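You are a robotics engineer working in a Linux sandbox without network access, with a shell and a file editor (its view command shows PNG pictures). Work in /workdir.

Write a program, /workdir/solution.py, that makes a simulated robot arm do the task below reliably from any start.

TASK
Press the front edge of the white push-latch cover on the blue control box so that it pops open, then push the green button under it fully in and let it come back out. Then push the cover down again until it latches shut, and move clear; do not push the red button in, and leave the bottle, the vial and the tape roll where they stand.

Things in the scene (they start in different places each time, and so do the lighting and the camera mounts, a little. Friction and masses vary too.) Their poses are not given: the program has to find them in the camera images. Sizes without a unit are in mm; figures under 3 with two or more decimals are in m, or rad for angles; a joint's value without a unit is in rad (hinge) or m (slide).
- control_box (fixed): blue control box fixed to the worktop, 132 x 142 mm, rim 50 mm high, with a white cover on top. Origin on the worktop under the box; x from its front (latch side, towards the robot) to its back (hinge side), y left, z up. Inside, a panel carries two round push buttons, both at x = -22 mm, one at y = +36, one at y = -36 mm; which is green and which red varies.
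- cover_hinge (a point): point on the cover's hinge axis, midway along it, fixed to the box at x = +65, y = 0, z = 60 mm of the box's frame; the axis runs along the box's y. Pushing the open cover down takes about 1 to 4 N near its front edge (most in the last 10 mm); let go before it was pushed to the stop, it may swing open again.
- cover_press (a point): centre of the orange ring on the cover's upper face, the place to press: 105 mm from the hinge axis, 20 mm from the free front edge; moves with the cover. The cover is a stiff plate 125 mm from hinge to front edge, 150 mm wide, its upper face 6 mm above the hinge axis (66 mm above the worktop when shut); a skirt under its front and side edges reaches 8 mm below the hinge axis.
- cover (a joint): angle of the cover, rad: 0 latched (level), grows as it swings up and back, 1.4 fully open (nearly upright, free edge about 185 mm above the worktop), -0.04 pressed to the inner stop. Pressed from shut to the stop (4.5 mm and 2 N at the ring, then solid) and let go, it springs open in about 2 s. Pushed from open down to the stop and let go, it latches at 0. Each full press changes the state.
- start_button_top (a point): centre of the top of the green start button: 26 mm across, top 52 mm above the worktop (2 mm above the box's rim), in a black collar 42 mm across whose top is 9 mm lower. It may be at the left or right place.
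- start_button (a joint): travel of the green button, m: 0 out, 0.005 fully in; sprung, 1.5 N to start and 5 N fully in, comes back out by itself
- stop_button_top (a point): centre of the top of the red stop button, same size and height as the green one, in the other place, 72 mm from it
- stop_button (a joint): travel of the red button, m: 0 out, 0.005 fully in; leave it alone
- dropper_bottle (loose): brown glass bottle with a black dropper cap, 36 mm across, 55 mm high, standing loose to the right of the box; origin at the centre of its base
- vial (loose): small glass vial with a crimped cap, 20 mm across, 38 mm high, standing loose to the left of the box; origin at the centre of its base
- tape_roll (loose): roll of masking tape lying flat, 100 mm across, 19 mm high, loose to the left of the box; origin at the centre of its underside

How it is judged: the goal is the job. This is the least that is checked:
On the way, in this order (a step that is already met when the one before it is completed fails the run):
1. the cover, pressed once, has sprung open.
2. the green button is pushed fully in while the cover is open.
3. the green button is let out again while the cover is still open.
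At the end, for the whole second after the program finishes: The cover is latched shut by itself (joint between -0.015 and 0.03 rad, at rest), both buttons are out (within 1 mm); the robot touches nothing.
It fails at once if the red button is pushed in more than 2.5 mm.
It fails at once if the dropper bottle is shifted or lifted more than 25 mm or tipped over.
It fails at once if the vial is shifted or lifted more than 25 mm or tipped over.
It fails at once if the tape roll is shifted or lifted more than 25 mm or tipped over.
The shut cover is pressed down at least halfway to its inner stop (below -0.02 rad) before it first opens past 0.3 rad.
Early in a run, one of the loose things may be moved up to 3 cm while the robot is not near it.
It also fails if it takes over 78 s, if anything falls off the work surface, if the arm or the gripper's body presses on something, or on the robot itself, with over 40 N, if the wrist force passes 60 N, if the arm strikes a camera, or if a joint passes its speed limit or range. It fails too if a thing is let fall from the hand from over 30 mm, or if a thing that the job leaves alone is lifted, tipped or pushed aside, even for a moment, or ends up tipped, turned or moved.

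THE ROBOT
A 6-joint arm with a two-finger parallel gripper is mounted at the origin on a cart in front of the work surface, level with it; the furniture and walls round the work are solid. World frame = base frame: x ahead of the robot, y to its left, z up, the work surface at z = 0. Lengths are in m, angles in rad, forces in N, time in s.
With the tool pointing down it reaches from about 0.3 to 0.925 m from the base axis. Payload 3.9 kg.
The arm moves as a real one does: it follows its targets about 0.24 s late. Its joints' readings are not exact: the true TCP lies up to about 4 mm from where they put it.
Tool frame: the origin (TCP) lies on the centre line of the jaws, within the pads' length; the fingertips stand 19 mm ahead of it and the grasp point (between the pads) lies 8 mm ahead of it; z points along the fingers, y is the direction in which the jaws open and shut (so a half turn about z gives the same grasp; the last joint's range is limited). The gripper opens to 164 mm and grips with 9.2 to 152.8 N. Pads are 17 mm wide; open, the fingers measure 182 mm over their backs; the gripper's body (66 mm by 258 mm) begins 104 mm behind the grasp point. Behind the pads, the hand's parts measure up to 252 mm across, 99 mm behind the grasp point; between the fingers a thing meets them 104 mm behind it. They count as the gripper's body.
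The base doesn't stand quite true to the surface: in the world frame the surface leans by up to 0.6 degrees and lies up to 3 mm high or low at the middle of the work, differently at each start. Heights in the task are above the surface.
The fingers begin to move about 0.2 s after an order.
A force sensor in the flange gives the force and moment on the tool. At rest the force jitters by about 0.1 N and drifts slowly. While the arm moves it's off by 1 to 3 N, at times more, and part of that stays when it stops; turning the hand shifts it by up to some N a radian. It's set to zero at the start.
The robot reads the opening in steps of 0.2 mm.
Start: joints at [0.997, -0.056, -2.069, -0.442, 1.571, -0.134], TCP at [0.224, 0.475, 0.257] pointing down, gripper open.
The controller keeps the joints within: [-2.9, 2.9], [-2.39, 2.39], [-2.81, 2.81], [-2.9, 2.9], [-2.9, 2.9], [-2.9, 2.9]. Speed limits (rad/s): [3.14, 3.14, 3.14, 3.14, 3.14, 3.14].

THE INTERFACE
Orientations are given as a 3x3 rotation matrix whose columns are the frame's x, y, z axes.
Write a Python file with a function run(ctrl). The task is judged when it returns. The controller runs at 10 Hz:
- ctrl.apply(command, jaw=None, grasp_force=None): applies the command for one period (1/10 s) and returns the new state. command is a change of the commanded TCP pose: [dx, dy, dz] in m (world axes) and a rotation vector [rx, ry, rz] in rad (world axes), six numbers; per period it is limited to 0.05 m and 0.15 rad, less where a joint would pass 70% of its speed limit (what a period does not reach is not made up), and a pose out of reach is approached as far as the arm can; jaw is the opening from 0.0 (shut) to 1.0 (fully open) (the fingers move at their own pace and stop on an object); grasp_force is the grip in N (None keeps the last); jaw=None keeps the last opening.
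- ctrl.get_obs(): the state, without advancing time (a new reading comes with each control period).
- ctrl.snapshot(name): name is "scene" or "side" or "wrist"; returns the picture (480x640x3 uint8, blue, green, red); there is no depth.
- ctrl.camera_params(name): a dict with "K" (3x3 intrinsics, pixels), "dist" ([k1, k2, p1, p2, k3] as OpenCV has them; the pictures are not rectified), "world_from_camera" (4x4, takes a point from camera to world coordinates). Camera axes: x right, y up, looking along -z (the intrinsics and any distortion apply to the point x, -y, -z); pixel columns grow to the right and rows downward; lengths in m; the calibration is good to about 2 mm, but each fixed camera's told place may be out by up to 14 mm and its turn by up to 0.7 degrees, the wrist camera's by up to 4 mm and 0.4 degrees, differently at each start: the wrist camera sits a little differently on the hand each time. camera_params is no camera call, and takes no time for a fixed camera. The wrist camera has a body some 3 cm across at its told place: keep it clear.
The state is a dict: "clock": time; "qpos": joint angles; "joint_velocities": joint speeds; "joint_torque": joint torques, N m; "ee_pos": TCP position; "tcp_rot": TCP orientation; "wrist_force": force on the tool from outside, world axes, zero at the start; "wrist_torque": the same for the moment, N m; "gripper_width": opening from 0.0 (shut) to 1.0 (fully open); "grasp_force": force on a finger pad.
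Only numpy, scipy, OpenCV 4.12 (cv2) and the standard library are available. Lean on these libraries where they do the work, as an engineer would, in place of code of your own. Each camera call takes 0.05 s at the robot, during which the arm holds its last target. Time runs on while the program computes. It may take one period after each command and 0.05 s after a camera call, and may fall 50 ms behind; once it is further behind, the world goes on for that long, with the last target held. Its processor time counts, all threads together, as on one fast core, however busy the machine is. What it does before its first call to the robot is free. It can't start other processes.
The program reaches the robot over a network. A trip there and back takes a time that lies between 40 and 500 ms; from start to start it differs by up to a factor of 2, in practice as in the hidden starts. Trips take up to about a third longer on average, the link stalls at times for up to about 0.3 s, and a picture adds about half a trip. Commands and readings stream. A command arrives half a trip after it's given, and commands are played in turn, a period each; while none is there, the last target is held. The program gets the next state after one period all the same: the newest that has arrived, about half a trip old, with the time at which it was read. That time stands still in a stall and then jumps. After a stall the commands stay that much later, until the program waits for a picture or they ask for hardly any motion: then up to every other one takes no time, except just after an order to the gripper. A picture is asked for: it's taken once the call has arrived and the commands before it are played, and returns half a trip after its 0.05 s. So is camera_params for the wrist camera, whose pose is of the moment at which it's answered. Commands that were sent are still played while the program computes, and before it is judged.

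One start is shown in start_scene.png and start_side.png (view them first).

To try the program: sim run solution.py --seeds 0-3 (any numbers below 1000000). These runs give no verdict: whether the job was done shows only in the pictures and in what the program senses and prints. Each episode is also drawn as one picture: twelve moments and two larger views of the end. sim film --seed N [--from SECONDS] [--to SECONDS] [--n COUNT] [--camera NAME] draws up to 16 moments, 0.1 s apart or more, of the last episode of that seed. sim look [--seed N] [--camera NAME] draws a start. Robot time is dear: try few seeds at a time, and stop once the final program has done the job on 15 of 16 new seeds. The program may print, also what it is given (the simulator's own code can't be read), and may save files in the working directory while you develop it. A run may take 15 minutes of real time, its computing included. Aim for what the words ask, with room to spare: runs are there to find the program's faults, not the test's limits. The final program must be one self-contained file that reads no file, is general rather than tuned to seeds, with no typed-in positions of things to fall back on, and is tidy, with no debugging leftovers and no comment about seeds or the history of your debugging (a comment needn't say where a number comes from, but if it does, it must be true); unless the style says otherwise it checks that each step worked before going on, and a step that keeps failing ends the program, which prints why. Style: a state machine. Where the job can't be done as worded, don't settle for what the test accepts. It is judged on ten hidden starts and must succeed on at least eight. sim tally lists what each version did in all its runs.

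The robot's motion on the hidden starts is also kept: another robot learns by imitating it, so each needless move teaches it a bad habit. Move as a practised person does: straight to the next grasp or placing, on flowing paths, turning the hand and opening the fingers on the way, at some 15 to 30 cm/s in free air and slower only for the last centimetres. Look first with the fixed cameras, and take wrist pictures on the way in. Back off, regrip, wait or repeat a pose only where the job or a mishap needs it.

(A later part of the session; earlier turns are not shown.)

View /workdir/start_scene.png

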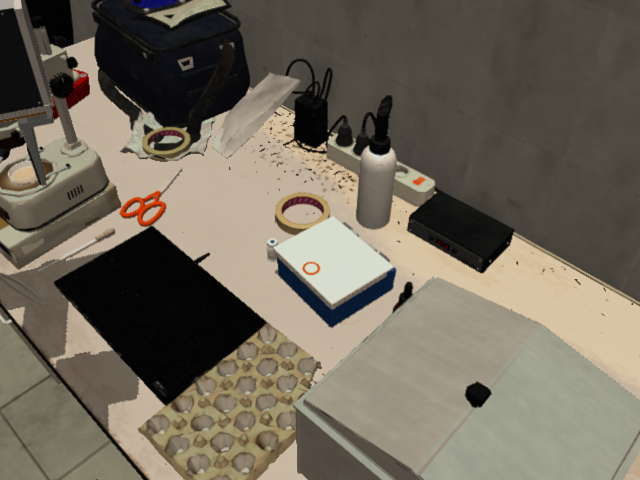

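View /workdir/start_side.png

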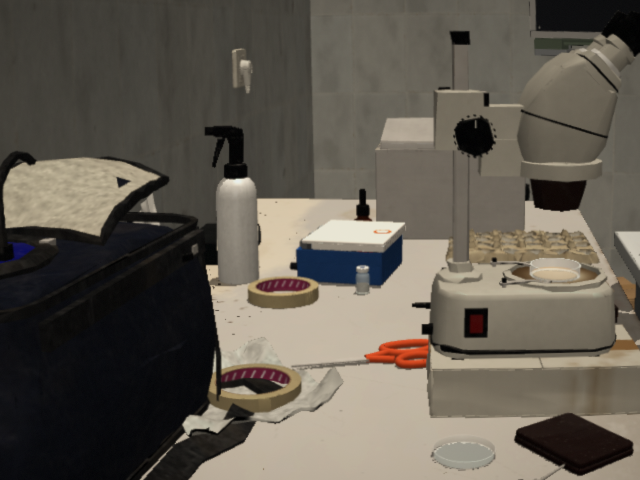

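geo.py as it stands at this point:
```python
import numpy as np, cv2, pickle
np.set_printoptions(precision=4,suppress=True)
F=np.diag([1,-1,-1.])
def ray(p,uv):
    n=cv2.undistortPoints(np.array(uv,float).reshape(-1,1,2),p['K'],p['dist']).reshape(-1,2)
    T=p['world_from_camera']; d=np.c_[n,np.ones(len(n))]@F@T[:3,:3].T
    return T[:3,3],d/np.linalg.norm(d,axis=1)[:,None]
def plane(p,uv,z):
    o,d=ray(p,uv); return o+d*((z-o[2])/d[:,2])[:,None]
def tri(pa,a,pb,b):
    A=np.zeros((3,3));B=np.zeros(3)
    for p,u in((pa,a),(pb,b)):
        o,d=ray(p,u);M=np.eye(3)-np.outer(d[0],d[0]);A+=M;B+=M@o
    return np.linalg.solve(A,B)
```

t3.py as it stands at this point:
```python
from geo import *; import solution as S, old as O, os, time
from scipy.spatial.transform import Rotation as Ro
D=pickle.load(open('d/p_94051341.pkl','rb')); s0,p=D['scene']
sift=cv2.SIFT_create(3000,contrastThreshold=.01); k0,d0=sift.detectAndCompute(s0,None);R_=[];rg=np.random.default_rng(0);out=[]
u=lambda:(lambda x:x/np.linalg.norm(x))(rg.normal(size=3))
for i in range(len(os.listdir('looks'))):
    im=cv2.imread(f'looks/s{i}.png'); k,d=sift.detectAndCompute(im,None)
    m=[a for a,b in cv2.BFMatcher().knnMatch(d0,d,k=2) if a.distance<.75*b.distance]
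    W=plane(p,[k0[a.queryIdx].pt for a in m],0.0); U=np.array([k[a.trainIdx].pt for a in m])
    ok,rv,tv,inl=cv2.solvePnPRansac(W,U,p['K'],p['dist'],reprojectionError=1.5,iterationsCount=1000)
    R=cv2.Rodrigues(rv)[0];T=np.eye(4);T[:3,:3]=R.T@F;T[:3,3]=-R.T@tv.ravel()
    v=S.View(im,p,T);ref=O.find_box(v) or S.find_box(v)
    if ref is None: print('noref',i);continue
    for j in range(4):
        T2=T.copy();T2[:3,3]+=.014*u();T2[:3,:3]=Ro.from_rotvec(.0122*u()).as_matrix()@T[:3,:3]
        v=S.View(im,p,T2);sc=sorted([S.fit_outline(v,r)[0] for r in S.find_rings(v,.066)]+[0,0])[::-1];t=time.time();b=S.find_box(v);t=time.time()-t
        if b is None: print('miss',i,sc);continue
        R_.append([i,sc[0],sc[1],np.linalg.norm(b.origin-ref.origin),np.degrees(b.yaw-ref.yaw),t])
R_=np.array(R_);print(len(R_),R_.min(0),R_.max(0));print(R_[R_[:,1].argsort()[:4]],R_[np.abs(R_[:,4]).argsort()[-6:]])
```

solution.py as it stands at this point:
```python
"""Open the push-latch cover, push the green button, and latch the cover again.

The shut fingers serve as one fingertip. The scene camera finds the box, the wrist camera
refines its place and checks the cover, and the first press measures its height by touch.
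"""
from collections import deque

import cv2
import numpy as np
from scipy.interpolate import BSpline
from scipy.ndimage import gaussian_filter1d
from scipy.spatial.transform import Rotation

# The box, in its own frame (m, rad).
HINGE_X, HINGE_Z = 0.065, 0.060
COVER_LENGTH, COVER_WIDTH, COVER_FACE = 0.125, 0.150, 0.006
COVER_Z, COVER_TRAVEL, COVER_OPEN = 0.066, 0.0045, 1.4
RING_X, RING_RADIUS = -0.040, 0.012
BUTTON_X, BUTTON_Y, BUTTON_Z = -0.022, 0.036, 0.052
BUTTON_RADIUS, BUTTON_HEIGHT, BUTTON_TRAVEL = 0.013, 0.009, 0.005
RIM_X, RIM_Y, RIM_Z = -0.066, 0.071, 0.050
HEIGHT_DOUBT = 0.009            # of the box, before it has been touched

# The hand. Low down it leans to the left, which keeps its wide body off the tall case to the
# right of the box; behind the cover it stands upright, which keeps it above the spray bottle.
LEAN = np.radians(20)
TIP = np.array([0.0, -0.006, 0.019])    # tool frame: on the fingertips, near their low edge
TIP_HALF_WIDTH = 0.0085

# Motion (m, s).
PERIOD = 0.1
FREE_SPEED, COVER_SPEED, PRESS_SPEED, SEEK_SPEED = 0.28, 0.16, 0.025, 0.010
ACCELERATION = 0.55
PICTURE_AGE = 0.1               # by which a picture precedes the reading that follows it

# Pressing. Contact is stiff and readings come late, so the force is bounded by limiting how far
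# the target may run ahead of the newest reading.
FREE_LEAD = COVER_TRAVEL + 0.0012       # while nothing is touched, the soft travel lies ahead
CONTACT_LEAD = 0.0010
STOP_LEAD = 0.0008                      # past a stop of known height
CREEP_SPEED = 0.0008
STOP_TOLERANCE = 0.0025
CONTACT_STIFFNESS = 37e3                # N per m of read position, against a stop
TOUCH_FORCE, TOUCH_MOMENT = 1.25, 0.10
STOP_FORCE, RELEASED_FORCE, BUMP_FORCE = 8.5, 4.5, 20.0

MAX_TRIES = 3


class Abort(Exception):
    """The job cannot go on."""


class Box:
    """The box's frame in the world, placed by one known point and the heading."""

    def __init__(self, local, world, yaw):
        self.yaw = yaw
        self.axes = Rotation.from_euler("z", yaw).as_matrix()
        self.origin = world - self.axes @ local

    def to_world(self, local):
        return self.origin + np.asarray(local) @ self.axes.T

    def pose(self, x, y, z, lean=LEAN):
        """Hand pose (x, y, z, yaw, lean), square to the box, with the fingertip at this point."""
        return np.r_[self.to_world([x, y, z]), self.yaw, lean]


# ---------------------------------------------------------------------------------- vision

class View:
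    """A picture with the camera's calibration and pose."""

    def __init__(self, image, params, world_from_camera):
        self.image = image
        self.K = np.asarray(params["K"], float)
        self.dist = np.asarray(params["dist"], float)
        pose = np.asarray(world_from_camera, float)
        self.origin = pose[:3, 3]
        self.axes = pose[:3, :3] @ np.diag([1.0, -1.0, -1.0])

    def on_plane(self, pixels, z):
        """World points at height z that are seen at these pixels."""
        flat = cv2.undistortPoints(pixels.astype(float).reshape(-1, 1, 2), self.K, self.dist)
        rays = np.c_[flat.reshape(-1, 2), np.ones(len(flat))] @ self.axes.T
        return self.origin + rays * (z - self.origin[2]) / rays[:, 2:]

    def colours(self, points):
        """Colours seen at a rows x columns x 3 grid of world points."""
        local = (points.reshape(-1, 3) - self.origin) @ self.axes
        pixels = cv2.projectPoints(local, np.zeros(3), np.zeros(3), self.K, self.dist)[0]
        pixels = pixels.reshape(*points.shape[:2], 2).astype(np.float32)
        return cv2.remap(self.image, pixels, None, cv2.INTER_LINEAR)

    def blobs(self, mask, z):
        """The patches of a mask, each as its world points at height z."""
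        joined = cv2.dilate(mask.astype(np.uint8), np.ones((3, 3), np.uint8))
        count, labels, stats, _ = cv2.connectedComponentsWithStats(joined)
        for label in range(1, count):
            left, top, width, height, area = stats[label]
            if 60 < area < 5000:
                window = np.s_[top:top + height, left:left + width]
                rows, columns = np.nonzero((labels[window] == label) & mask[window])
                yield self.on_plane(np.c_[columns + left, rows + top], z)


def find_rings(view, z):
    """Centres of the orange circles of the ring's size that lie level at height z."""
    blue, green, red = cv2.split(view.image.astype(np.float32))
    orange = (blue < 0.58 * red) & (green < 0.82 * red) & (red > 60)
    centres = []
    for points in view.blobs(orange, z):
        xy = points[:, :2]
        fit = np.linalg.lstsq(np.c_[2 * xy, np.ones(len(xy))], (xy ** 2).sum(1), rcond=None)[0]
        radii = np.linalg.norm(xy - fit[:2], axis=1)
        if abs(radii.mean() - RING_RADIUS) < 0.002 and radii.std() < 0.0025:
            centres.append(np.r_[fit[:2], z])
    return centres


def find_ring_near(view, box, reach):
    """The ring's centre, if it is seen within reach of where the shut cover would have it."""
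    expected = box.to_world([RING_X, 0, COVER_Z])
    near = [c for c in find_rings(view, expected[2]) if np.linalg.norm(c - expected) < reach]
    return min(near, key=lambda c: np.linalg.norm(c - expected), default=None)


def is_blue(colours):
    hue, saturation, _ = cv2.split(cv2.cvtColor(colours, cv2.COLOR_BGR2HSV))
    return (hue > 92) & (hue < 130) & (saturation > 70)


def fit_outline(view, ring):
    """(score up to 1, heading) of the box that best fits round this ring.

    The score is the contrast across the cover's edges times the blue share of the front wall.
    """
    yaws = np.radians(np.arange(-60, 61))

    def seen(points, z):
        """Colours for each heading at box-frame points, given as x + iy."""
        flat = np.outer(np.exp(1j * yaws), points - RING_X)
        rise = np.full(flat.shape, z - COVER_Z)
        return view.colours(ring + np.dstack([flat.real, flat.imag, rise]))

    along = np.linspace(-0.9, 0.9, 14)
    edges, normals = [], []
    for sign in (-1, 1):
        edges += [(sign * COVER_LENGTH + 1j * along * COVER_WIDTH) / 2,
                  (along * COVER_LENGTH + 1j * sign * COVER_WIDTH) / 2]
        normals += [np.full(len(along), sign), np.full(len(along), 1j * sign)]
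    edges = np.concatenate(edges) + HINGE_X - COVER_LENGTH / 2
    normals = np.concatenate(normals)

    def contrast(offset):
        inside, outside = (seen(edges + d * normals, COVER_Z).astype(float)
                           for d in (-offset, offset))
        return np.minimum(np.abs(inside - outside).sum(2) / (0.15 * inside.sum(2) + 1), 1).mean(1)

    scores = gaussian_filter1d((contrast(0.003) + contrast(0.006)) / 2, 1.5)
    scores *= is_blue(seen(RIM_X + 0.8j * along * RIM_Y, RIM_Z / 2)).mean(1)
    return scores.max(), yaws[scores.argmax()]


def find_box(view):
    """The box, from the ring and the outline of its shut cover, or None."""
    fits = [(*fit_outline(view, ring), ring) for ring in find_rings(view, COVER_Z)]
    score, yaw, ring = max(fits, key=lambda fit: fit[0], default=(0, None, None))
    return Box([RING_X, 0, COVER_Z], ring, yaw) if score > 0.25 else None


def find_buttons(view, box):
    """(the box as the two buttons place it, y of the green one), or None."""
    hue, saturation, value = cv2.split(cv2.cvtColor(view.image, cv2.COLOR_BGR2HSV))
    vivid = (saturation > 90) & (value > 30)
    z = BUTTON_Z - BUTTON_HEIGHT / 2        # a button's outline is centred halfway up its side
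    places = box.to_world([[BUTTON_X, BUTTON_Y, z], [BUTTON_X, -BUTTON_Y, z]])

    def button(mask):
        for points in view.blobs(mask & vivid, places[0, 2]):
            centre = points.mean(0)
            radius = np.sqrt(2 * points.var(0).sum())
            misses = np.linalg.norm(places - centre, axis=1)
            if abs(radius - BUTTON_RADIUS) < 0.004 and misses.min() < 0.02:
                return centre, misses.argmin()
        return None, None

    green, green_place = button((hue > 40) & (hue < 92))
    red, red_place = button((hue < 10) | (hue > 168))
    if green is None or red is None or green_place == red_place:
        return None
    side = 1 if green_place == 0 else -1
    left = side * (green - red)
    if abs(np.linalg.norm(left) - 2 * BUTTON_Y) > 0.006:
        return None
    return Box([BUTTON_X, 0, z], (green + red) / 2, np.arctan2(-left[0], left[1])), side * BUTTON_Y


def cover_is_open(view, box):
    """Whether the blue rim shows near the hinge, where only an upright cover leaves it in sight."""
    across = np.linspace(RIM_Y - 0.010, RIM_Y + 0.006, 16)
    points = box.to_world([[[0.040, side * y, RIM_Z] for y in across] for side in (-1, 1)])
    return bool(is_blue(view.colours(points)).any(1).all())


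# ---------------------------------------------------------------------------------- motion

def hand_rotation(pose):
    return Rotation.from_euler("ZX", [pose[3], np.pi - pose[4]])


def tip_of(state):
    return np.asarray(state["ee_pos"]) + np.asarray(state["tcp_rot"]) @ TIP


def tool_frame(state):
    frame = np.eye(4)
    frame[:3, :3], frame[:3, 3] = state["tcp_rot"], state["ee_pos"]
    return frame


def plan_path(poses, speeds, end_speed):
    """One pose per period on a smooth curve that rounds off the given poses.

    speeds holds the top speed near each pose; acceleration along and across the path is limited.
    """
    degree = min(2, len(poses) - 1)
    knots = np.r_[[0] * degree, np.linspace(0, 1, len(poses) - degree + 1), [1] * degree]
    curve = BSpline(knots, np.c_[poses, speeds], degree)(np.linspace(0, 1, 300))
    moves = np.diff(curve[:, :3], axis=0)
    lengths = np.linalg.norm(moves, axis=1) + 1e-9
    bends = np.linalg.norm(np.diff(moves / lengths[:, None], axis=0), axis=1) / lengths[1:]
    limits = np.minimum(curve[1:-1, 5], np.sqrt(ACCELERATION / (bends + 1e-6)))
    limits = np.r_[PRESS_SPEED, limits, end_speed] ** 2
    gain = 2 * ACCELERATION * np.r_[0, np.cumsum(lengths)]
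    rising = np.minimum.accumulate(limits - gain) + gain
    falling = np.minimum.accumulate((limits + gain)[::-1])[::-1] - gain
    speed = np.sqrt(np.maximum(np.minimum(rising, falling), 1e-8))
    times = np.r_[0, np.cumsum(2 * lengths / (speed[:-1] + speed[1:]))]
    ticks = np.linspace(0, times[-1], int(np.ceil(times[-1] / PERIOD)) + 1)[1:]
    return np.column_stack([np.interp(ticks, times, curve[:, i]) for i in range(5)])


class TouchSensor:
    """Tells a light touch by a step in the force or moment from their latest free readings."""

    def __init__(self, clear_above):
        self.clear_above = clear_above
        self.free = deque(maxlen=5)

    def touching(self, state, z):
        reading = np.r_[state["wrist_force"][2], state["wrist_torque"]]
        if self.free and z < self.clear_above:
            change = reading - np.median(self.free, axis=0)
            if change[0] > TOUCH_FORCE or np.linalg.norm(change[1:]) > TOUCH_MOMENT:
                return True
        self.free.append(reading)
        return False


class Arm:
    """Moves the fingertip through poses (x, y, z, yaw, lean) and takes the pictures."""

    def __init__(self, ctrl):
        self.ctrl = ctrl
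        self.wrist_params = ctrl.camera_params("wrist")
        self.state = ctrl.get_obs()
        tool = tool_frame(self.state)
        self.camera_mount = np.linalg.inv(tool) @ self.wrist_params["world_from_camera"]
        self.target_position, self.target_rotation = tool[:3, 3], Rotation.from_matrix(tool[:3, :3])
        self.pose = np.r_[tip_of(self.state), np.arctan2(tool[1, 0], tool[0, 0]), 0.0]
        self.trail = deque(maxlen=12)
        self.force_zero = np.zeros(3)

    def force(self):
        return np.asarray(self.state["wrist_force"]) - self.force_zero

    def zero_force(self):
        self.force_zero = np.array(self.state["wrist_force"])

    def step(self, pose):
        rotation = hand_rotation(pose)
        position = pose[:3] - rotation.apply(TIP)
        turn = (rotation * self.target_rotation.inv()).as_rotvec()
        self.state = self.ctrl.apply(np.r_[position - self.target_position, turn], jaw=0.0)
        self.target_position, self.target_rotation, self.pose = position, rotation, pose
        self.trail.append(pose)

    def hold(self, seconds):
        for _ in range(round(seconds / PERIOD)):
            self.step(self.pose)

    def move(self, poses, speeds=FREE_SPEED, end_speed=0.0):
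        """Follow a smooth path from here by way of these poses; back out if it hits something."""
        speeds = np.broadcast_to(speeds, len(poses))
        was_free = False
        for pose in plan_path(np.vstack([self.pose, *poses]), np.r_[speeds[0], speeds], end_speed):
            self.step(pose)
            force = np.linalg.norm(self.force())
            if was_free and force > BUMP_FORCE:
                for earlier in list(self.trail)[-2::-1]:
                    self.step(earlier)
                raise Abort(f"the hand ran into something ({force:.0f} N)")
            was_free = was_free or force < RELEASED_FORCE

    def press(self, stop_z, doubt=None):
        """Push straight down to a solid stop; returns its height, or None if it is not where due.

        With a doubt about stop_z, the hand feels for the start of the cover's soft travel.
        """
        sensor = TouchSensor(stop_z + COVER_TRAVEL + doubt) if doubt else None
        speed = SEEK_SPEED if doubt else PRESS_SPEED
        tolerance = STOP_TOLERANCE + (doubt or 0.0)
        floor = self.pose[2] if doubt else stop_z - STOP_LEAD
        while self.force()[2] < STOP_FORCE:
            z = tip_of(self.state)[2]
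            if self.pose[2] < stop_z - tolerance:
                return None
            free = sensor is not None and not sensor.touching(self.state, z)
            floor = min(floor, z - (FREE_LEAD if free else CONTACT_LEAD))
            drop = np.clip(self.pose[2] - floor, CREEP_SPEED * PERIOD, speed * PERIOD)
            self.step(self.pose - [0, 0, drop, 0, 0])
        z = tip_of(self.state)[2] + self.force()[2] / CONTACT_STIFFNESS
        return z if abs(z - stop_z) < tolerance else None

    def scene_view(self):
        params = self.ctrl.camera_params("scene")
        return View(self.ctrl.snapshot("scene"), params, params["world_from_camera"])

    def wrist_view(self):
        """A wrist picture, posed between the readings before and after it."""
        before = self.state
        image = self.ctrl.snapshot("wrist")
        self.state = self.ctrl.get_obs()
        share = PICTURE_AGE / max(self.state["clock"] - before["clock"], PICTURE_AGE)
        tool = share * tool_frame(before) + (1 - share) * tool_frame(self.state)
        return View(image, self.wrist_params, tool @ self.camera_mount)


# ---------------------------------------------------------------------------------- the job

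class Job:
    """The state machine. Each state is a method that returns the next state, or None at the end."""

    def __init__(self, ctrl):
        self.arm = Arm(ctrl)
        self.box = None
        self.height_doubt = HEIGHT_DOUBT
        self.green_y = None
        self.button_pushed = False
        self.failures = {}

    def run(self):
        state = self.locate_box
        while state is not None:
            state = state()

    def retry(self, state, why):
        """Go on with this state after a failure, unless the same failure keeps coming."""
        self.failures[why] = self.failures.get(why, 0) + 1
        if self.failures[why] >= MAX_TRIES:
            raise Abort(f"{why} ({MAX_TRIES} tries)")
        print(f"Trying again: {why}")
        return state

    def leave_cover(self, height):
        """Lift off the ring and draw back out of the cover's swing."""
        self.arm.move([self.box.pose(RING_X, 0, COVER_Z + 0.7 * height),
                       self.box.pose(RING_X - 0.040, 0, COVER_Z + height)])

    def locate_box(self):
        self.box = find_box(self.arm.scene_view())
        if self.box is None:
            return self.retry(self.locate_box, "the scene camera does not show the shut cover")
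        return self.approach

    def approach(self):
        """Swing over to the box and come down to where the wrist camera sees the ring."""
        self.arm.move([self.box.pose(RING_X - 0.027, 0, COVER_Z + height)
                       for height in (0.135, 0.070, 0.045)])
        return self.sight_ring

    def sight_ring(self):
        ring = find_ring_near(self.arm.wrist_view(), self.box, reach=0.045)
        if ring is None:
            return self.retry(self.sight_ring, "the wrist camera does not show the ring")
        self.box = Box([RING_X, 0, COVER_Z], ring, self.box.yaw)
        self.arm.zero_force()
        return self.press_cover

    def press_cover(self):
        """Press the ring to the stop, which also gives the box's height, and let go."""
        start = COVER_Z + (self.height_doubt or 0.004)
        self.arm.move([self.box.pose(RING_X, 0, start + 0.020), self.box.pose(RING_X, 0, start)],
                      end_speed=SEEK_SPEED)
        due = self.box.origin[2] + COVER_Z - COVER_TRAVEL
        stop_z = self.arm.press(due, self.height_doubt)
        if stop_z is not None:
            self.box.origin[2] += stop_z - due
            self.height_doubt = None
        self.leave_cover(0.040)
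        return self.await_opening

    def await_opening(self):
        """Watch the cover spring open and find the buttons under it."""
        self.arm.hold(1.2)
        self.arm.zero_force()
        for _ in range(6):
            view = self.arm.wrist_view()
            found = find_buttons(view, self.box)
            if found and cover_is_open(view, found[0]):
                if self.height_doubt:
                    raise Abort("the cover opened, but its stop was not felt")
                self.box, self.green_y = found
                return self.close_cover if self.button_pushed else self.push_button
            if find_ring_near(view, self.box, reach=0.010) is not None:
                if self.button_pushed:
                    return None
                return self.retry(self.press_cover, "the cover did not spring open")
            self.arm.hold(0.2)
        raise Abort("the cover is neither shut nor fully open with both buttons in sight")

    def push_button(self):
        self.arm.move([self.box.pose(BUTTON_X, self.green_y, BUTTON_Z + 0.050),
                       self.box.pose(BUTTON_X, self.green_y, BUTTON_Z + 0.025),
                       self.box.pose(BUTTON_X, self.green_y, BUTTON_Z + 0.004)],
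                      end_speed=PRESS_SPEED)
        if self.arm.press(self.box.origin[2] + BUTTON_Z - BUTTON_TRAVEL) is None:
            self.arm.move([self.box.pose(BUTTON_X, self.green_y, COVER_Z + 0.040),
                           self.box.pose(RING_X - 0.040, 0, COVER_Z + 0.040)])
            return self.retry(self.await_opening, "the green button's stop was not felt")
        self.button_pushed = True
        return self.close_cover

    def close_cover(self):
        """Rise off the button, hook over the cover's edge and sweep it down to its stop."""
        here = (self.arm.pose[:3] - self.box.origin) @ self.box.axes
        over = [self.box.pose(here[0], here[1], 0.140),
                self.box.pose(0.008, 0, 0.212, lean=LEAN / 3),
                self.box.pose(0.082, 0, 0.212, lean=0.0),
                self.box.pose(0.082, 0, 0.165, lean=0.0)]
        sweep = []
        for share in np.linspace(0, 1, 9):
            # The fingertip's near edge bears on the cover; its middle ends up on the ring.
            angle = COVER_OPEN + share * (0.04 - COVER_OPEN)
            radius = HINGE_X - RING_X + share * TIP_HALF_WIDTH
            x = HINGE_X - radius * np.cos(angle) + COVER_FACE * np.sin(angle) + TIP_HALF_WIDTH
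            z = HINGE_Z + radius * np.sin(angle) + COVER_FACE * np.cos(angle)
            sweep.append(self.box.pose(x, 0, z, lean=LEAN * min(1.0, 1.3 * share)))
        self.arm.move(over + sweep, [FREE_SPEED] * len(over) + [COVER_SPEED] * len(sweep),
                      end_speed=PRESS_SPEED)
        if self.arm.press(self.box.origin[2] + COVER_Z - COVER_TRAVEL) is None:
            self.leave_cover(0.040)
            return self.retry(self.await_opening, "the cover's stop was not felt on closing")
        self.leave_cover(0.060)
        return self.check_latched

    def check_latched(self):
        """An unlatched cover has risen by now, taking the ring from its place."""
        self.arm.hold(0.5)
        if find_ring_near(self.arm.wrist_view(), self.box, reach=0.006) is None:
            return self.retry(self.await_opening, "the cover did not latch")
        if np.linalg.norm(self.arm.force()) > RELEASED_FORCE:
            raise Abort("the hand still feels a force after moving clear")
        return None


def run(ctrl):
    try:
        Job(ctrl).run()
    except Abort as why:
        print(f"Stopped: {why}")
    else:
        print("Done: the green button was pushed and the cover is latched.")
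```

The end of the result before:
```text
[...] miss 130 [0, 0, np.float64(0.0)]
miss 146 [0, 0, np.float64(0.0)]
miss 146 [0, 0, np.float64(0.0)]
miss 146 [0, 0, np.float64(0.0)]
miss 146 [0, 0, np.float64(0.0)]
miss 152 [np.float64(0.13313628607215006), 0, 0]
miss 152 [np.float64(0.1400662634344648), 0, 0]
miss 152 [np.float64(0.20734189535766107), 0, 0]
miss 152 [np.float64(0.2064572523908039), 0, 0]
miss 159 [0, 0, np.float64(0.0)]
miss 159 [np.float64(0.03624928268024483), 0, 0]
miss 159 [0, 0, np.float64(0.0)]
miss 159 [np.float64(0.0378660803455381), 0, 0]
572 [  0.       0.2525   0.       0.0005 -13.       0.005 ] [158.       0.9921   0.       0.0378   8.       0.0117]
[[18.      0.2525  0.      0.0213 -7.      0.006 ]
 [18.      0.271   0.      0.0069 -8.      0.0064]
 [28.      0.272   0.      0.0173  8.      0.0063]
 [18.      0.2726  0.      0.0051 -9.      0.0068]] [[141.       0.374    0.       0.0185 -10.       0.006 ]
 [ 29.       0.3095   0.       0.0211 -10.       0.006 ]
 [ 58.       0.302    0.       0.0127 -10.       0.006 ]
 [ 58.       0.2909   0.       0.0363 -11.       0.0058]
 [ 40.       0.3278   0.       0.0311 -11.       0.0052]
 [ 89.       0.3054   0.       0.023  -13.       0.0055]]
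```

```bash
cd /workdir; cat > t4.py <<'E'
from geo import *; import solution as S, old as O, os
D=pickle.load(open('d/p_94051341.pkl','rb')); s0,p=D['scene']
sift=cv2.SIFT_create(3000,contrastThreshold=.01); k0,d0=sift.detectAndCompute(s0,None);TT=[];out=[]
for i in range(160):
    im=cv2.imread(f'looks/s{i}.png'); k,d=sift.detectAndCompute(im,None)
    m=[a for a,b in cv2.BFMatcher().knnMatch(d0,d,k=2) if a.distance<.75*b.distance]
    W=plane(p,[k0[a.queryIdx].pt for a in m],0.0); U=np.array([k[a.trainIdx].pt for a in m])
    ok,rv,tv,inl=cv2.solvePnPRansac(W,U,p['K'],p['dist'],reprojectionError=1.5,iterationsCount=1000)
    R=cv2.Rodrigues(rv)[0];T=np.eye(4);T[:3,:3]=R.T@F;T[:3,3]=-R.T@tv.ravel();TT.append(T)
    if i in(0,18,22,31,34,55,89,58,98,105):
        v=S.View(im,p,T);b=O.find_box(v);c=v.colours(b.to_world([[[-.066,y,.025] for y in(-.04,0,.04)]]));print(i,c.tolist(),cv2.cvtColor(c,cv2.COLOR_BGR2HSV).tolist())
pickle.dump(TT,open('d/TT.pkl','wb'))
E
python3 t4.py
```

```text
0 [[[104, 105, 107], [89, 87, 87], [70, 62, 58]]] [[[10, 7, 107], [120, 6, 89], [110, 44, 70]]]
18 [[[147, 155, 169], [143, 152, 164], [145, 155, 166]]] [[[11, 33, 169], [13, 33, 164], [14, 32, 166]]]
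22 [[[59, 49, 46], [58, 49, 45], [60, 49, 46]]] [[[113, 56, 59], [111, 57, 58], [114, 60, 60]]]
31 [[[55, 45, 44], [55, 47, 45], [57, 49, 47]]] [[[117, 51, 55], [114, 46, 55], [114, 45, 57]]]
34 [[[59, 48, 45], [58, 47, 44], [58, 47, 44]]] [[[114, 61, 59], [114, 62, 58], [114, 62, 58]]]
55 [[[66, 60, 59], [63, 55, 54], [66, 56, 53]]] [[[116, 27, 66], [117, 36, 63], [113, 50, 66]]]
58 [[[120, 122, 125], [125, 130, 134], [119, 121, 124]]] [[[12, 10, 125], [17, 17, 134], [12, 10, 124]]]
89 [[[136, 139, 142], [126, 126, 127], [118, 115, 116]]] [[[15, 11, 142], [0, 2, 127], [130, 6, 118]]]
98 [[[55, 48, 45], [56, 49, 46], [54, 45, 41]]] [[[111, 46, 55], [111, 46, 56], [111, 61, 54]]]
105 [[[49, 40, 38], [50, 42, 39], [52, 42, 39]]] [[[115, 57, 49], [112, 56, 50], [113, 64, 52]]]
```

```bash
cd /workdir; python3 - <<'E'
from geo import *; import solution as S, old as O
L,P,E=pickle.load(open('d/r_96047337.pkl','rb'));v=S.View.__new__(S.View);v.__dict__=P[2][1];box=S.Box([0,0,0],E[-1][5],E[-1][6])
xs=np.arange(-.07,-.04,.001);print(xs[S.is_blue(v.colours(box.to_world([[[x,.04,.05] for x in xs]])))[0]])
p=pickle.load(open('d/p_94051341.pkl','rb'))['scene'][1];TT=pickle.load(open('d/TT.pkl','rb'))
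for z in(.02,.025,.03,.035):
  H=[]
  for i in range(160):
    v=S.View(cv2.imread(f'looks/s{i}.png'),p,TT[i]);b=O.find_box(v)
    if b: H.append(np.median(cv2.cvtColor(v.colours(b.to_world([[[-.056,y,z] for y in(-.04,0,.04)]])),cv2.COLOR_BGR2HSV)[0],0))
  print(z,np.percentile(H,[0,2,10,50,100],axis=0).tolist())
E
```

```text
[-0.055 -0.054 -0.053 -0.052 -0.051 -0.05  -0.049 -0.048 -0.047]
0.02 [[107.0, 46.0, 30.0], [107.0, 51.16, 35.16], [108.0, 72.0, 39.8], [109.0, 204.0, 54.0], [115.0, 221.0, 124.0]]
0.025 [[107.0, 41.0, 29.0], [107.0, 50.480000000000004, 34.16], [108.0, 72.0, 39.0], [109.0, 203.0, 55.0], [115.0, 222.0, 124.0]]
0.03 [[107.0, 41.0, 27.0], [107.0, 50.0, 33.16], [108.0, 71.4, 39.0], [109.0, 203.0, 54.0], [115.0, 222.0, 123.0]]
0.035 [[107.0, 45.0, 27.0], [107.0, 49.64, 33.32], [108.0, 69.60000000000001, 39.0], [109.0, 203.0, 52.0], [114.0, 222.0, 122.0]]
```

```bash
cd /workdir; python3 - <<'E'
s=open('solution.py').read()
s=s.replace("RIM_Z = -0.066,","RIM_Z = -0.055,").replace("(hue > 92) & (hue < 130) & (saturation > 70)","(hue > 97) & (hue < 125) & (saturation > 30)")
s=s.replace("    scores *= is_blue(seen(RIM_X + 0.8j * along * RIM_Y, RIM_Z / 2)).mean(1)\n","    scores *= is_blue(seen(RIM_X + 0.8j * along * RIM_Y, RIM_Z / 2)).mean(1) > 0.3\n")
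s=s.replace("The score is the contrast across the cover's edges times the blue share of the front wall.","The score is the contrast across the cover's edges, provided the front wall shows blue.")
open('solution.py','w').write(s)
E
python3 t3.py; python3 - <<'E'
import glob
from geo import *; import solution as S
for f in sorted(glob.glob('d/r_*.pkl')):
    L,P,E=pickle.load(open(f,'rb'));V=[]
    for t,d in P:
        v=S.View.__new__(S.View);v.__dict__=d;V.append(v)
    box=S.Box([0,0,0],E[-1][5],E[-1][6]);print(np.degrees([S.find_box(V[0]).yaw,box.yaw]),[S.cover_is_open(v,box) for v in V[1:]])
E
```

```text
640 [ 0.      0.7087  0.      0.0005 -3.      0.0062] [159.       0.9927   0.       0.0376   2.       0.0128]
[[82.      0.7087  0.      0.0205 -1.      0.0069]
 [24.      0.736   0.      0.0246 -2.      0.0071]
 [24.      0.7368  0.      0.0187 -3.      0.0066]
 [24.      0.742   0.      0.0137  2.      0.0065]] [[12.      0.9259  0.      0.0255  2.      0.0072]
 [21.      0.9156  0.      0.0105 -2.      0.0076]
 [28.      0.9054  0.      0.0301 -3.      0.0068]
 [24.      0.7368  0.      0.0187 -3.      0.0066]
 [21.      0.9062  0.      0.0264 -3.      0.0068]
 [21.      0.9077  0.      0.0085 -3.      0.0072]]
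[14.     15.2146] [False, True, False]
[-6.     -4.7378] [False, True, False]
[-1.     -1.5601] [False, True, False]
[14.    15.129] [False, True, False]
[-13.     -12.1879] [False, True, False]
```

```bash
cd /workdir; sed -i 's/reach=0.045/reach=0.060/; s/HEIGHT_DOUBT = 0.009 /HEIGHT_DOUBT = 0.010 /' solution.py; sim run solution.py --seeds 1000-1007
```

```text
seed 1000: ran (2.47 s)
  peaks (forces smoothed over 0.04 s; joint_speed as a share of its limit): {'wrist_N': 0.03, 'joint_speed': 0.0}
  printed:
    Trying again: the scene camera does not show the shut cover
    Trying again: the scene camera does not show the shut cover
    Stopped: the scene camera does not show the shut cover (3 tries)
seed 1001: ran (18.87 s)
  peaks (forces smoothed over 0.04 s; joint_speed as a share of its limit): {'wrist_N': 12.69, 'joint_speed': 0.26}
  printed:
    Done: the green button was pushed and the cover is latched.
seed 1002: ran (17.57 s)
  peaks (forces smoothed over 0.04 s; joint_speed as a share of its limit): {'wrist_N': 15.89, 'joint_speed': 0.15}
  printed:
    Done: the green button was pushed and the cover is latched.
seed 1003: ran (18.39 s)
  peaks (forces smoothed over 0.04 s; joint_speed as a share of its limit): {'wrist_N': 13.64, 'joint_speed': 0.18}
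  printed:
    Done: the green button was pushed and the cover is latched.
seed 1004: ran (17.92 s)
  peaks (forces smoothed over 0.04 s; joint_speed as a share of its limit): {'wrist_N': 13.49, 'joint_speed': 0.18}
  printed:
    Done: the green button was pushed and the cover is latched.
seed 1005: ran (18.97 s)
  peaks (forces smoothed over 0.04 s; joint_speed as a share of its limit): {'wrist_N': 13.44, 'joint_speed': 0.15}
  printed:
    Done: the green button was pushed and the cover is latched.
seed 1006: ran (18.5 s)
  peaks (forces smoothed over 0.04 s; joint_speed as a share of its limit): {'wrist_N': 12.83, 'joint_speed': 0.18}
  printed:
    Done: the green button was pushed and the cover is latched.
seed 1007: ran (18.66 s)
  peaks (forces smoothed over 0.04 s; joint_speed as a share of its limit): {'wrist_N': 16.41, 'joint_speed': 0.21}
  printed:
    Done: the green button was pushed and the cover is latched.
seed 1001 drawn, picture: /workdir/pics/film_16_1001.png
seed 1002 drawn, picture: /workdir/pics/film_16_1002.png
seed 1003 drawn, picture: /workdir/pics/film_16_1003.png
seed 1004 drawn, picture: /workdir/pics/film_16_1004.png
seed 1005 drawn, picture: /workdir/pics/film_16_1005.png
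seed 1006 drawn, picture: /workdir/pics/film_16_1006.png
seed 1007 drawn, picture: /workdir/pics/film_16_1007.png
8 run
```

```bash
cd /workdir; cat > p2.py <<'E'
import pickle
def run(ctrl):
    pickle.dump({n:(ctrl.snapshot(n),ctrl.camera_params(n)) for n in('scene','side')},open('d/f1000.pkl','wb'))
E
sim run p2.py --seeds 1000; python3 - <<'E'
from geo import *; import solution as S
D=pickle.load(open('d/f1000.pkl','rb'));im,p=D['scene'];v=S.View(im,p,p['world_from_camera'])
print([(r,S.fit_outline(v,r)) for r in S.find_rings(v,.066)])
cv2.imwrite('m.png',np.hstack([cv2.resize(im,None,fx=1.5,fy=1.5),cv2.resize(im[170:350,230:410],None,fx=4,fy=4,interpolation=0)]))
E
```

View /workdir/m.png

```text
seed 1000: ran (1.94 s)
  peaks (forces smoothed over 0.04 s; joint_speed as a share of its limit): {'wrist_N': 0.03, 'joint_speed': 0.0}
1 run
[(array([0.5486, 0.2166, 0.066 ]), (np.float64(0.0), np.float64(-1.0471975511965976))), (array([0.5828, 0.0509, 0.066 ]), (np.float64(0.0), np.float64(-1.0471975511965976)))]
```

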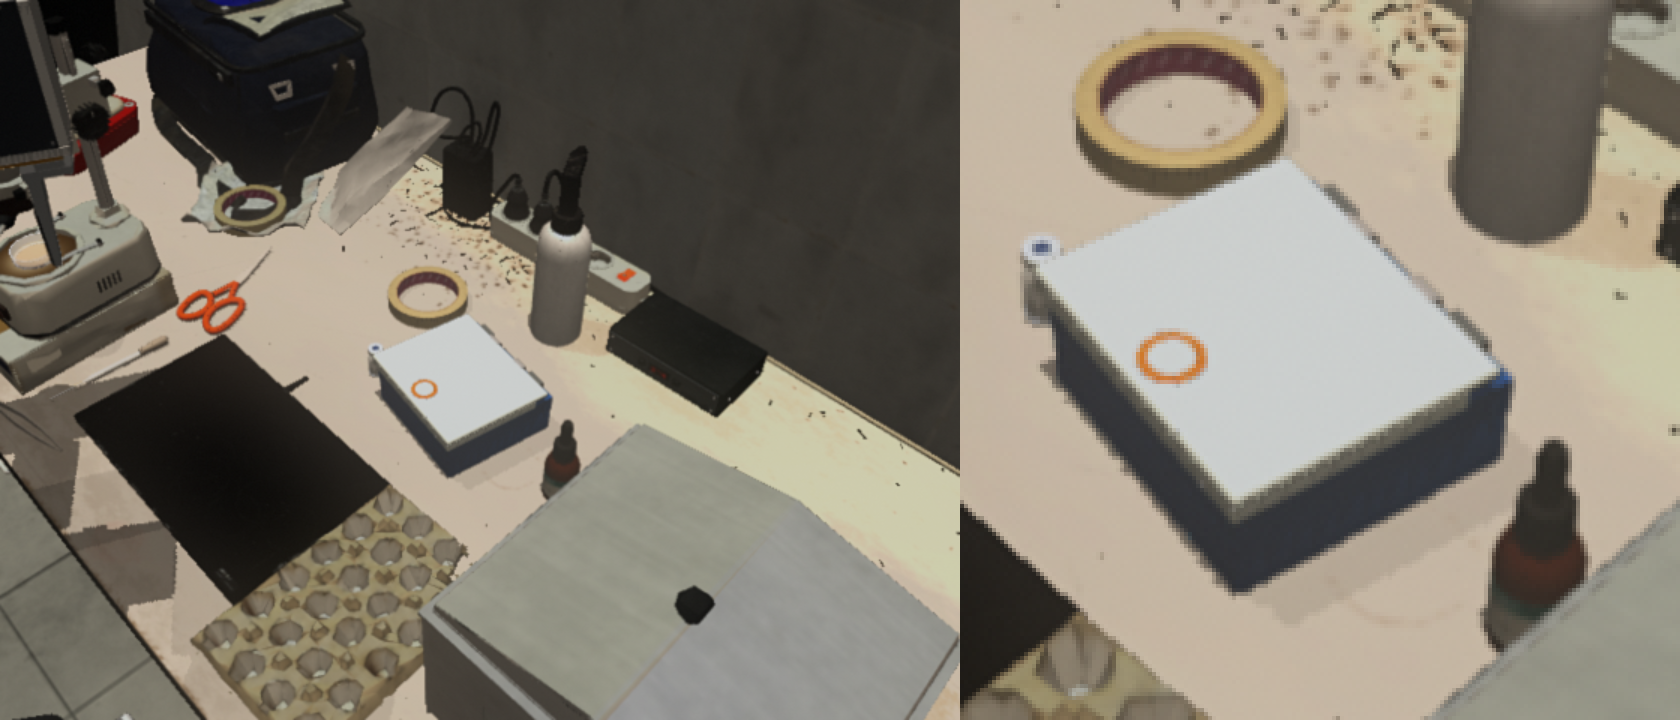

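```bash
cd /workdir; python3 - <<'E'
s=open('solution.py').read()
a=s.index("def is_blue");b=s.index("def fit_outline")
s=s[:a]+s[b:]
s=s.replace("The score is the contrast across the cover's edges, provided the front wall shows blue.","The cover shows contrast across its edges and none just inside them, above a darker front wall.")
s=s.replace("return view.colours(ring + np.dstack([flat.real, flat.imag, rise]))","return view.colours(ring + np.dstack([flat.real, flat.imag, rise]))")
s=s.replace("return cv2.remap(self.image, pixels, None, cv2.INTER_LINEAR)","return cv2.remap(self.image, pixels, None, cv2.INTER_LINEAR).astype(float)")
a=s.index("    def contrast(offset)");b=s.index("    return scores.max()")
s=s[:a]+'''    deep, inside, outside = (seen(edges + d * normals, COVER_Z) for d in (-0.010, -0.004, 0.004))

    def contrast(other):
        return np.minimum(np.abs(inside - other).sum(2) / (0.15 * inside.sum(2) + 1), 1).mean(1)

    wall = seen(RIM_X + 0.8j * along * RIM_Y, RIM_Z / 2)
    darker = wall.mean((1, 2)) < 0.85 * deep.mean((1, 2))
    scores = gaussian_filter1d(contrast(outside) - contrast(deep), 2.0) * darker
'''+s[b:]
s=s.replace("normals = np.concatenate(normals)\n\n    deep","normals = np.concatenate(normals)\n    deep")
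s=s.replace('''    hue, saturation, value = cv2.split(cv2.cvtColor(view.image, cv2.COLOR_BGR2HSV))
    vivid = (saturation > 90) & (value > 30)
''','''    b, g, r = cv2.split(view.image.astype(np.int16))
''').replace("view.blobs(mask & vivid,","view.blobs(mask,").replace("button((hue > 40) & (hue < 92))","button(g - np.maximum(r, b) > 18)").replace("button((hue < 10) | (hue > 168))","button(r - np.maximum(g, b) > 35)")
s=s.replace('''    return bool(is_blue(view.colours(points)).any(1).all())
''','''    blue, _, red = cv2.split(view.colours(points))
    return bool((blue - red > 20).any(1).all())
''')
s=s.replace("if score > 0.25 else","if score > 0.3 else")
open('solution.py','w').write(s)
E
cat > t5.py <<'E'
from geo import *; import solution as S, old as O, glob
from scipy.spatial.transform import Rotation as Ro
p=pickle.load(open('d/p_94051341.pkl','rb'))['scene'][1];TT=pickle.load(open('d/TT.pkl','rb'));rg=np.random.default_rng(1)
u=lambda:(lambda x:x/np.linalg.norm(x))(rg.normal(size=3))
gl=lambda im,a,g=1:np.clip(im*g*(1-a)+a*np.array([205,225,250.]),0,255).astype(np.uint8)
im,q=pickle.load(open('d/f1000.pkl','rb'))['scene'];v=S.View(im,q,q['world_from_camera']);print([S.fit_outline(v,r) for r in S.find_rings(v,.066)])
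for a,g in(0,1),(.15,1),(.25,1),(0,.6),(0,1.25):
  R_=[];miss=[]
  for i,T in enumerate(TT):
    im=cv2.imread(f'looks/s{i}.png');v=S.View(im,p,T);ref=S.find_box(v);o=O.find_box(v)
    if o and abs(o.yaw-ref.yaw)>.04: print('differs',i,o.yaw,ref.yaw)
    for j in range(2):
        T2=T.copy();T2[:3,3]+=.014*u();T2[:3,:3]=Ro.from_rotvec(.0122*u()).as_matrix()@T[:3,:3]
        v=S.View(gl(im,a,g),p,T2);sc=sorted([S.fit_outline(v,r)[0] for r in S.find_rings(v,.066)]+[0,0])[::-1];b=S.find_box(v)
        if b is None: miss.append((i,round(float(sc[0]),2)));continue
        R_.append([sc[0],sc[1],np.linalg.norm(b.origin-ref.origin),np.degrees(b.yaw-ref.yaw)])
  R_=np.array(R_);print(a,g,len(R_),R_.min(0),R_.max(0),miss[:12])
for f in sorted(glob.glob('d/r_*.pkl')):
  L,P,E=pickle.load(open(f,'rb'));box=S.Box([0,0,0],E[-1][5],E[-1][6]);o=[]
  for a,g in(0,1),(.2,1),(.35,1),(0,.5),(0,1.3):
    V=[]
    for t,d in P:
        v=S.View.__new__(S.View);v.__dict__=dict(d);v.image=gl(v.image,a,g);V.append(v)
    fb=S.find_buttons(V[2],box)
    o.append((fb and (round(float(1e3*np.linalg.norm(fb[0].origin-box.origin)),1),fb[1]==E[-1][7]),''.join(str(int(S.cover_is_open(v,box)))for v in V[1:]),''.join(str(int(S.find_ring_near(v,box,.008) is not None))for v in V[1:])))
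  print(o)
E
python3 t5.py
```

```text
[(np.float64(0.7991504498956898), np.float64(-0.19198621771937624)), (np.float64(0.06111759175921763), np.float64(-0.8901179185171081))]
0 1 320 [ 0.4978  0.      0.0008 -2.    ] [0.8942 0.1444 0.0363 1.    ] []
0.15 1 320 [ 0.4392  0.      0.001  -3.    ] [0.8953 0.1933 0.0331 1.    ] []
0.25 1 320 [ 0.3781  0.      0.0018 -3.    ] [0.894  0.1231 0.0373 2.    ] []
0 0.6 320 [ 0.5264  0.      0.0008 -1.    ] [0.8948 0.1593 0.036  1.    ] []
0 1.25 320 [ 0.4624  0.      0.0001 -2.    ] [0.9036 0.1303 0.0324 1.    ] []
[((0.0, True), '010', '101'), ((0.0, True), '010', '101'), ((0.1, True), '010', '101'), ((0.3, True), '010', '101'), ((0.0, True), '010', '101')]
[((0.1, True), '010', '101'), ((0.1, True), '010', '101'), ((0.2, True), '010', '101'), ((0.3, True), '010', '101'), ((0.1, True), '010', '101')]
[((0.2, True), '010', '101'), ((0.2, True), '010', '101'), ((0.3, True), '010', '101'), ((0.5, True), '010', '101'), ((0.1, True), '010', '101')]
[((0.1, True), '010', '101'), ((0.1, True), '010', '101'), ((0.1, True), '000', '101'), ((0.4, True), '010', '101'), ((0.0, True), '010', '101')]
[((0.2, True), '010', '101'), ((0.2, True), '010', '101'), ((0.2, True), '010', '101'), ((0.3, True), '010', '101'), ((0.1, True), '010', '101')]
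```

```bash
cd /workdir; sim run solution.py --seeds 1000 | grep -v drawn; sim run solution.py --seeds 2000-2007
```

```text
seed 1000: ran (19.45 s)
  peaks (forces smoothed over 0.04 s; joint_speed as a share of its limit): {'wrist_N': 13.54, 'joint_speed': 0.17}
  printed:
    Done: the green button was pushed and the cover is latched.
1 run
seed 2000: ran (12.33 s)
  peaks (forces smoothed over 0.04 s; joint_speed as a share of its limit): {'wrist_N': 14.3, 'joint_speed': 0.13}
  printed:
    Stopped: the cover is neither shut nor fully open with both buttons in sight
seed 2001: ran (18.02 s)
  peaks (forces smoothed over 0.04 s; joint_speed as a share of its limit): {'wrist_N': 16.13, 'joint_speed': 0.26}
  printed:
    Done: the green button was pushed and the cover is latched.
seed 2002: ran (19.57 s)
  peaks (forces smoothed over 0.04 s; joint_speed as a share of its limit): {'wrist_N': 14.29, 'joint_speed': 0.21}
  printed:
    Done: the green button was pushed and the cover is latched.
seed 2003: ran (17.91 s)
  peaks (forces smoothed over 0.04 s; joint_speed as a share of its limit): {'wrist_N': 12.78, 'joint_speed': 0.18}
  printed:
    Done: the green button was pushed and the cover is latched.
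seed 2004: ran (20.02 s)
  peaks (forces smoothed over 0.04 s; joint_speed as a share of its limit): {'wrist_N': 13.74, 'joint_speed': 0.17}
  printed:
    Done: the green button was pushed and the cover is latched.
seed 2005: ran (19.12 s)
  peaks (forces smoothed over 0.04 s; joint_speed as a share of its limit): {'wrist_N': 13.37, 'joint_speed': 0.23}
  printed:
    Done: the green button was pushed and the cover is latched.
seed 2006: ran (19.17 s)
  peaks (forces smoothed over 0.04 s; joint_speed as a share of its limit): {'wrist_N': 13.58, 'joint_speed': 0.14}
  printed:
    Done: the green button was pushed and the cover is latched.
seed 2007: ran (17.57 s)
  peaks (forces smoothed over 0.04 s; joint_speed as a share of its limit): {'wrist_N': 14.8, 'joint_speed': 0.2}
  printed:
    Done: the green button was pushed and the cover is latched.
seed 2000 drawn, picture: /workdir/pics/film_26_2000.png
seed 2001 drawn, picture: /workdir/pics/film_26_2001.png
seed 2002 drawn, picture: /workdir/pics/film_26_2002.png
seed 2003 drawn, picture: /workdir/pics/film_26_2003.png
seed 2004 drawn, picture: /workdir/pics/film_26_2004.png
seed 2005 drawn, picture: /workdir/pics/film_26_2005.png
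seed 2006 drawn, picture: /workdir/pics/film_26_2006.png
seed 2007 drawn, picture: /workdir/pics/film_26_2007.png
8 run
```

View /workdir/pics/film_26_2000.png

```bash
cd /workdir; cat solution.py tail.py > dev.py; sim run dev.py --seeds 2000; f=$(ls -t d/r_*|head -1); python3 - $f <<'E'
import sys
from geo import *; import solution as S
L,P,E=pickle.load(open(sys.argv[1],'rb'));v=S.View.__new__(S.View);v.__dict__=P[-1][1];box=S.Box([0,0,0],E[-1][5]+[0,0,E[-1][3]-E[-1][2]],E[-1][6])
print(S.find_buttons(v,box),S.cover_is_open(v,box))
b,g,r=cv2.split(v.image.astype(np.int16));m=np.dstack([b-r>20,g-np.maximum(r,b)>18,r-np.maximum(g,b)>35]).astype(np.uint8)*255
cv2.imwrite('m.png',cv2.resize(np.hstack([v.image[:320,130:450],m[:320,130:450]]),None,fx=3,fy=3))
E
```

View /workdir/m.png

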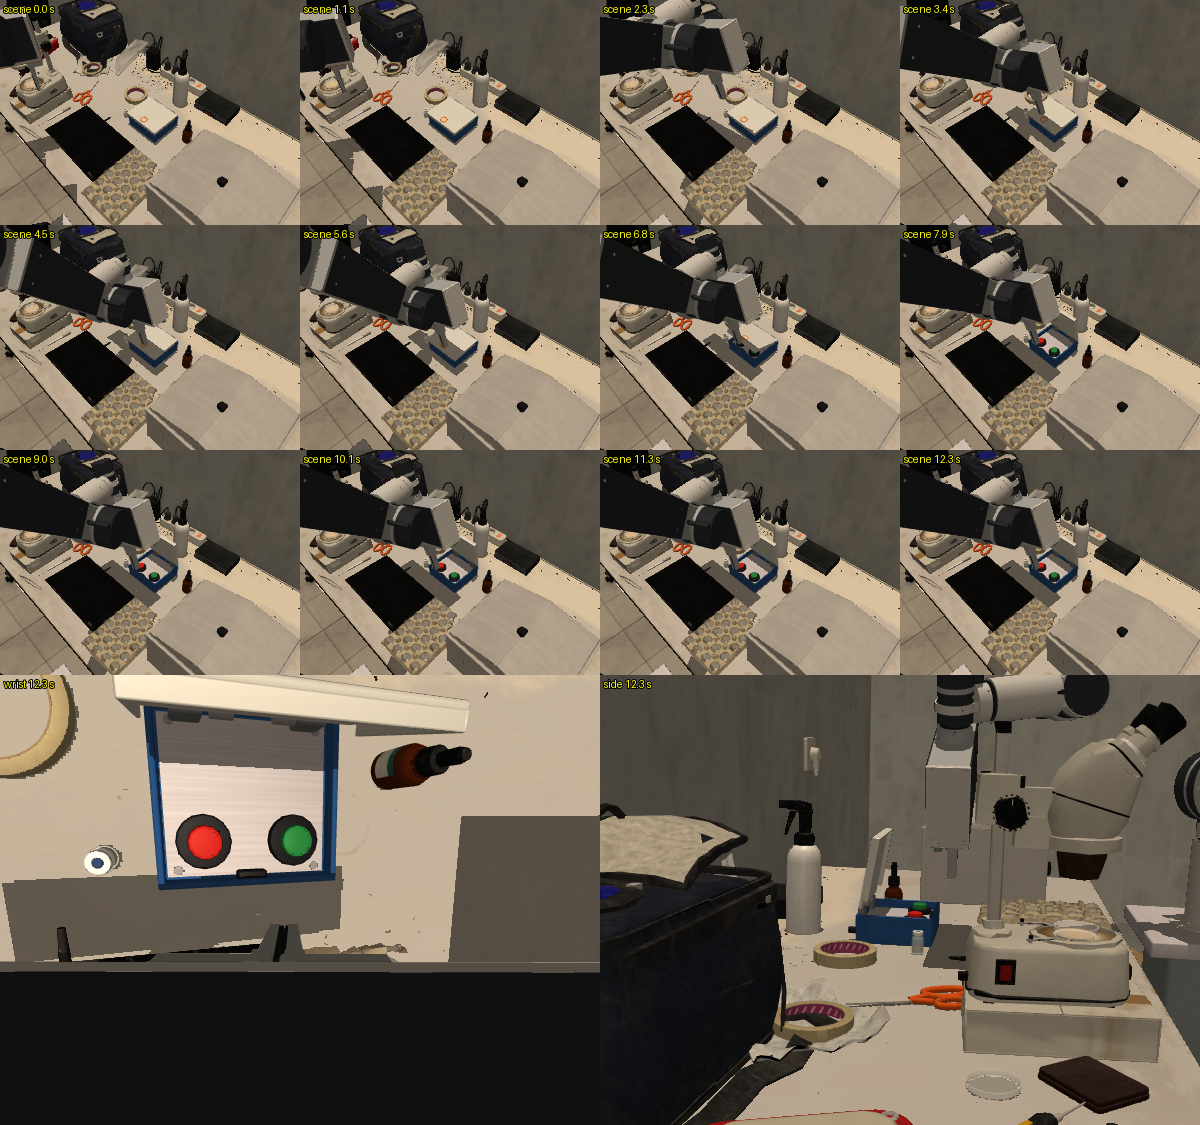

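```text
seed 2000: ran (12.33 s)
  peaks (forces smoothed over 0.04 s; joint_speed as a share of its limit): {'wrist_N': 14.3, 'joint_speed': 0.13}
  printed:
    Stopped: the cover is neither shut nor fully open with both buttons in sight
    key 89352173 pics [0, 3.2, 8.1, 8.6, 9.1, 9.6, 10.2, 10.7]
    press t=3.8 n=22 err=3.79 Fz=12.7 F=15.1 [591.2 216.7   0. ] 0.0 None
seed 2000 drawn, picture: /workdir/pics/film_27_2000.png
1 run
(<solution.Box object at 0x7f22521347d0>, -0.036) False
```

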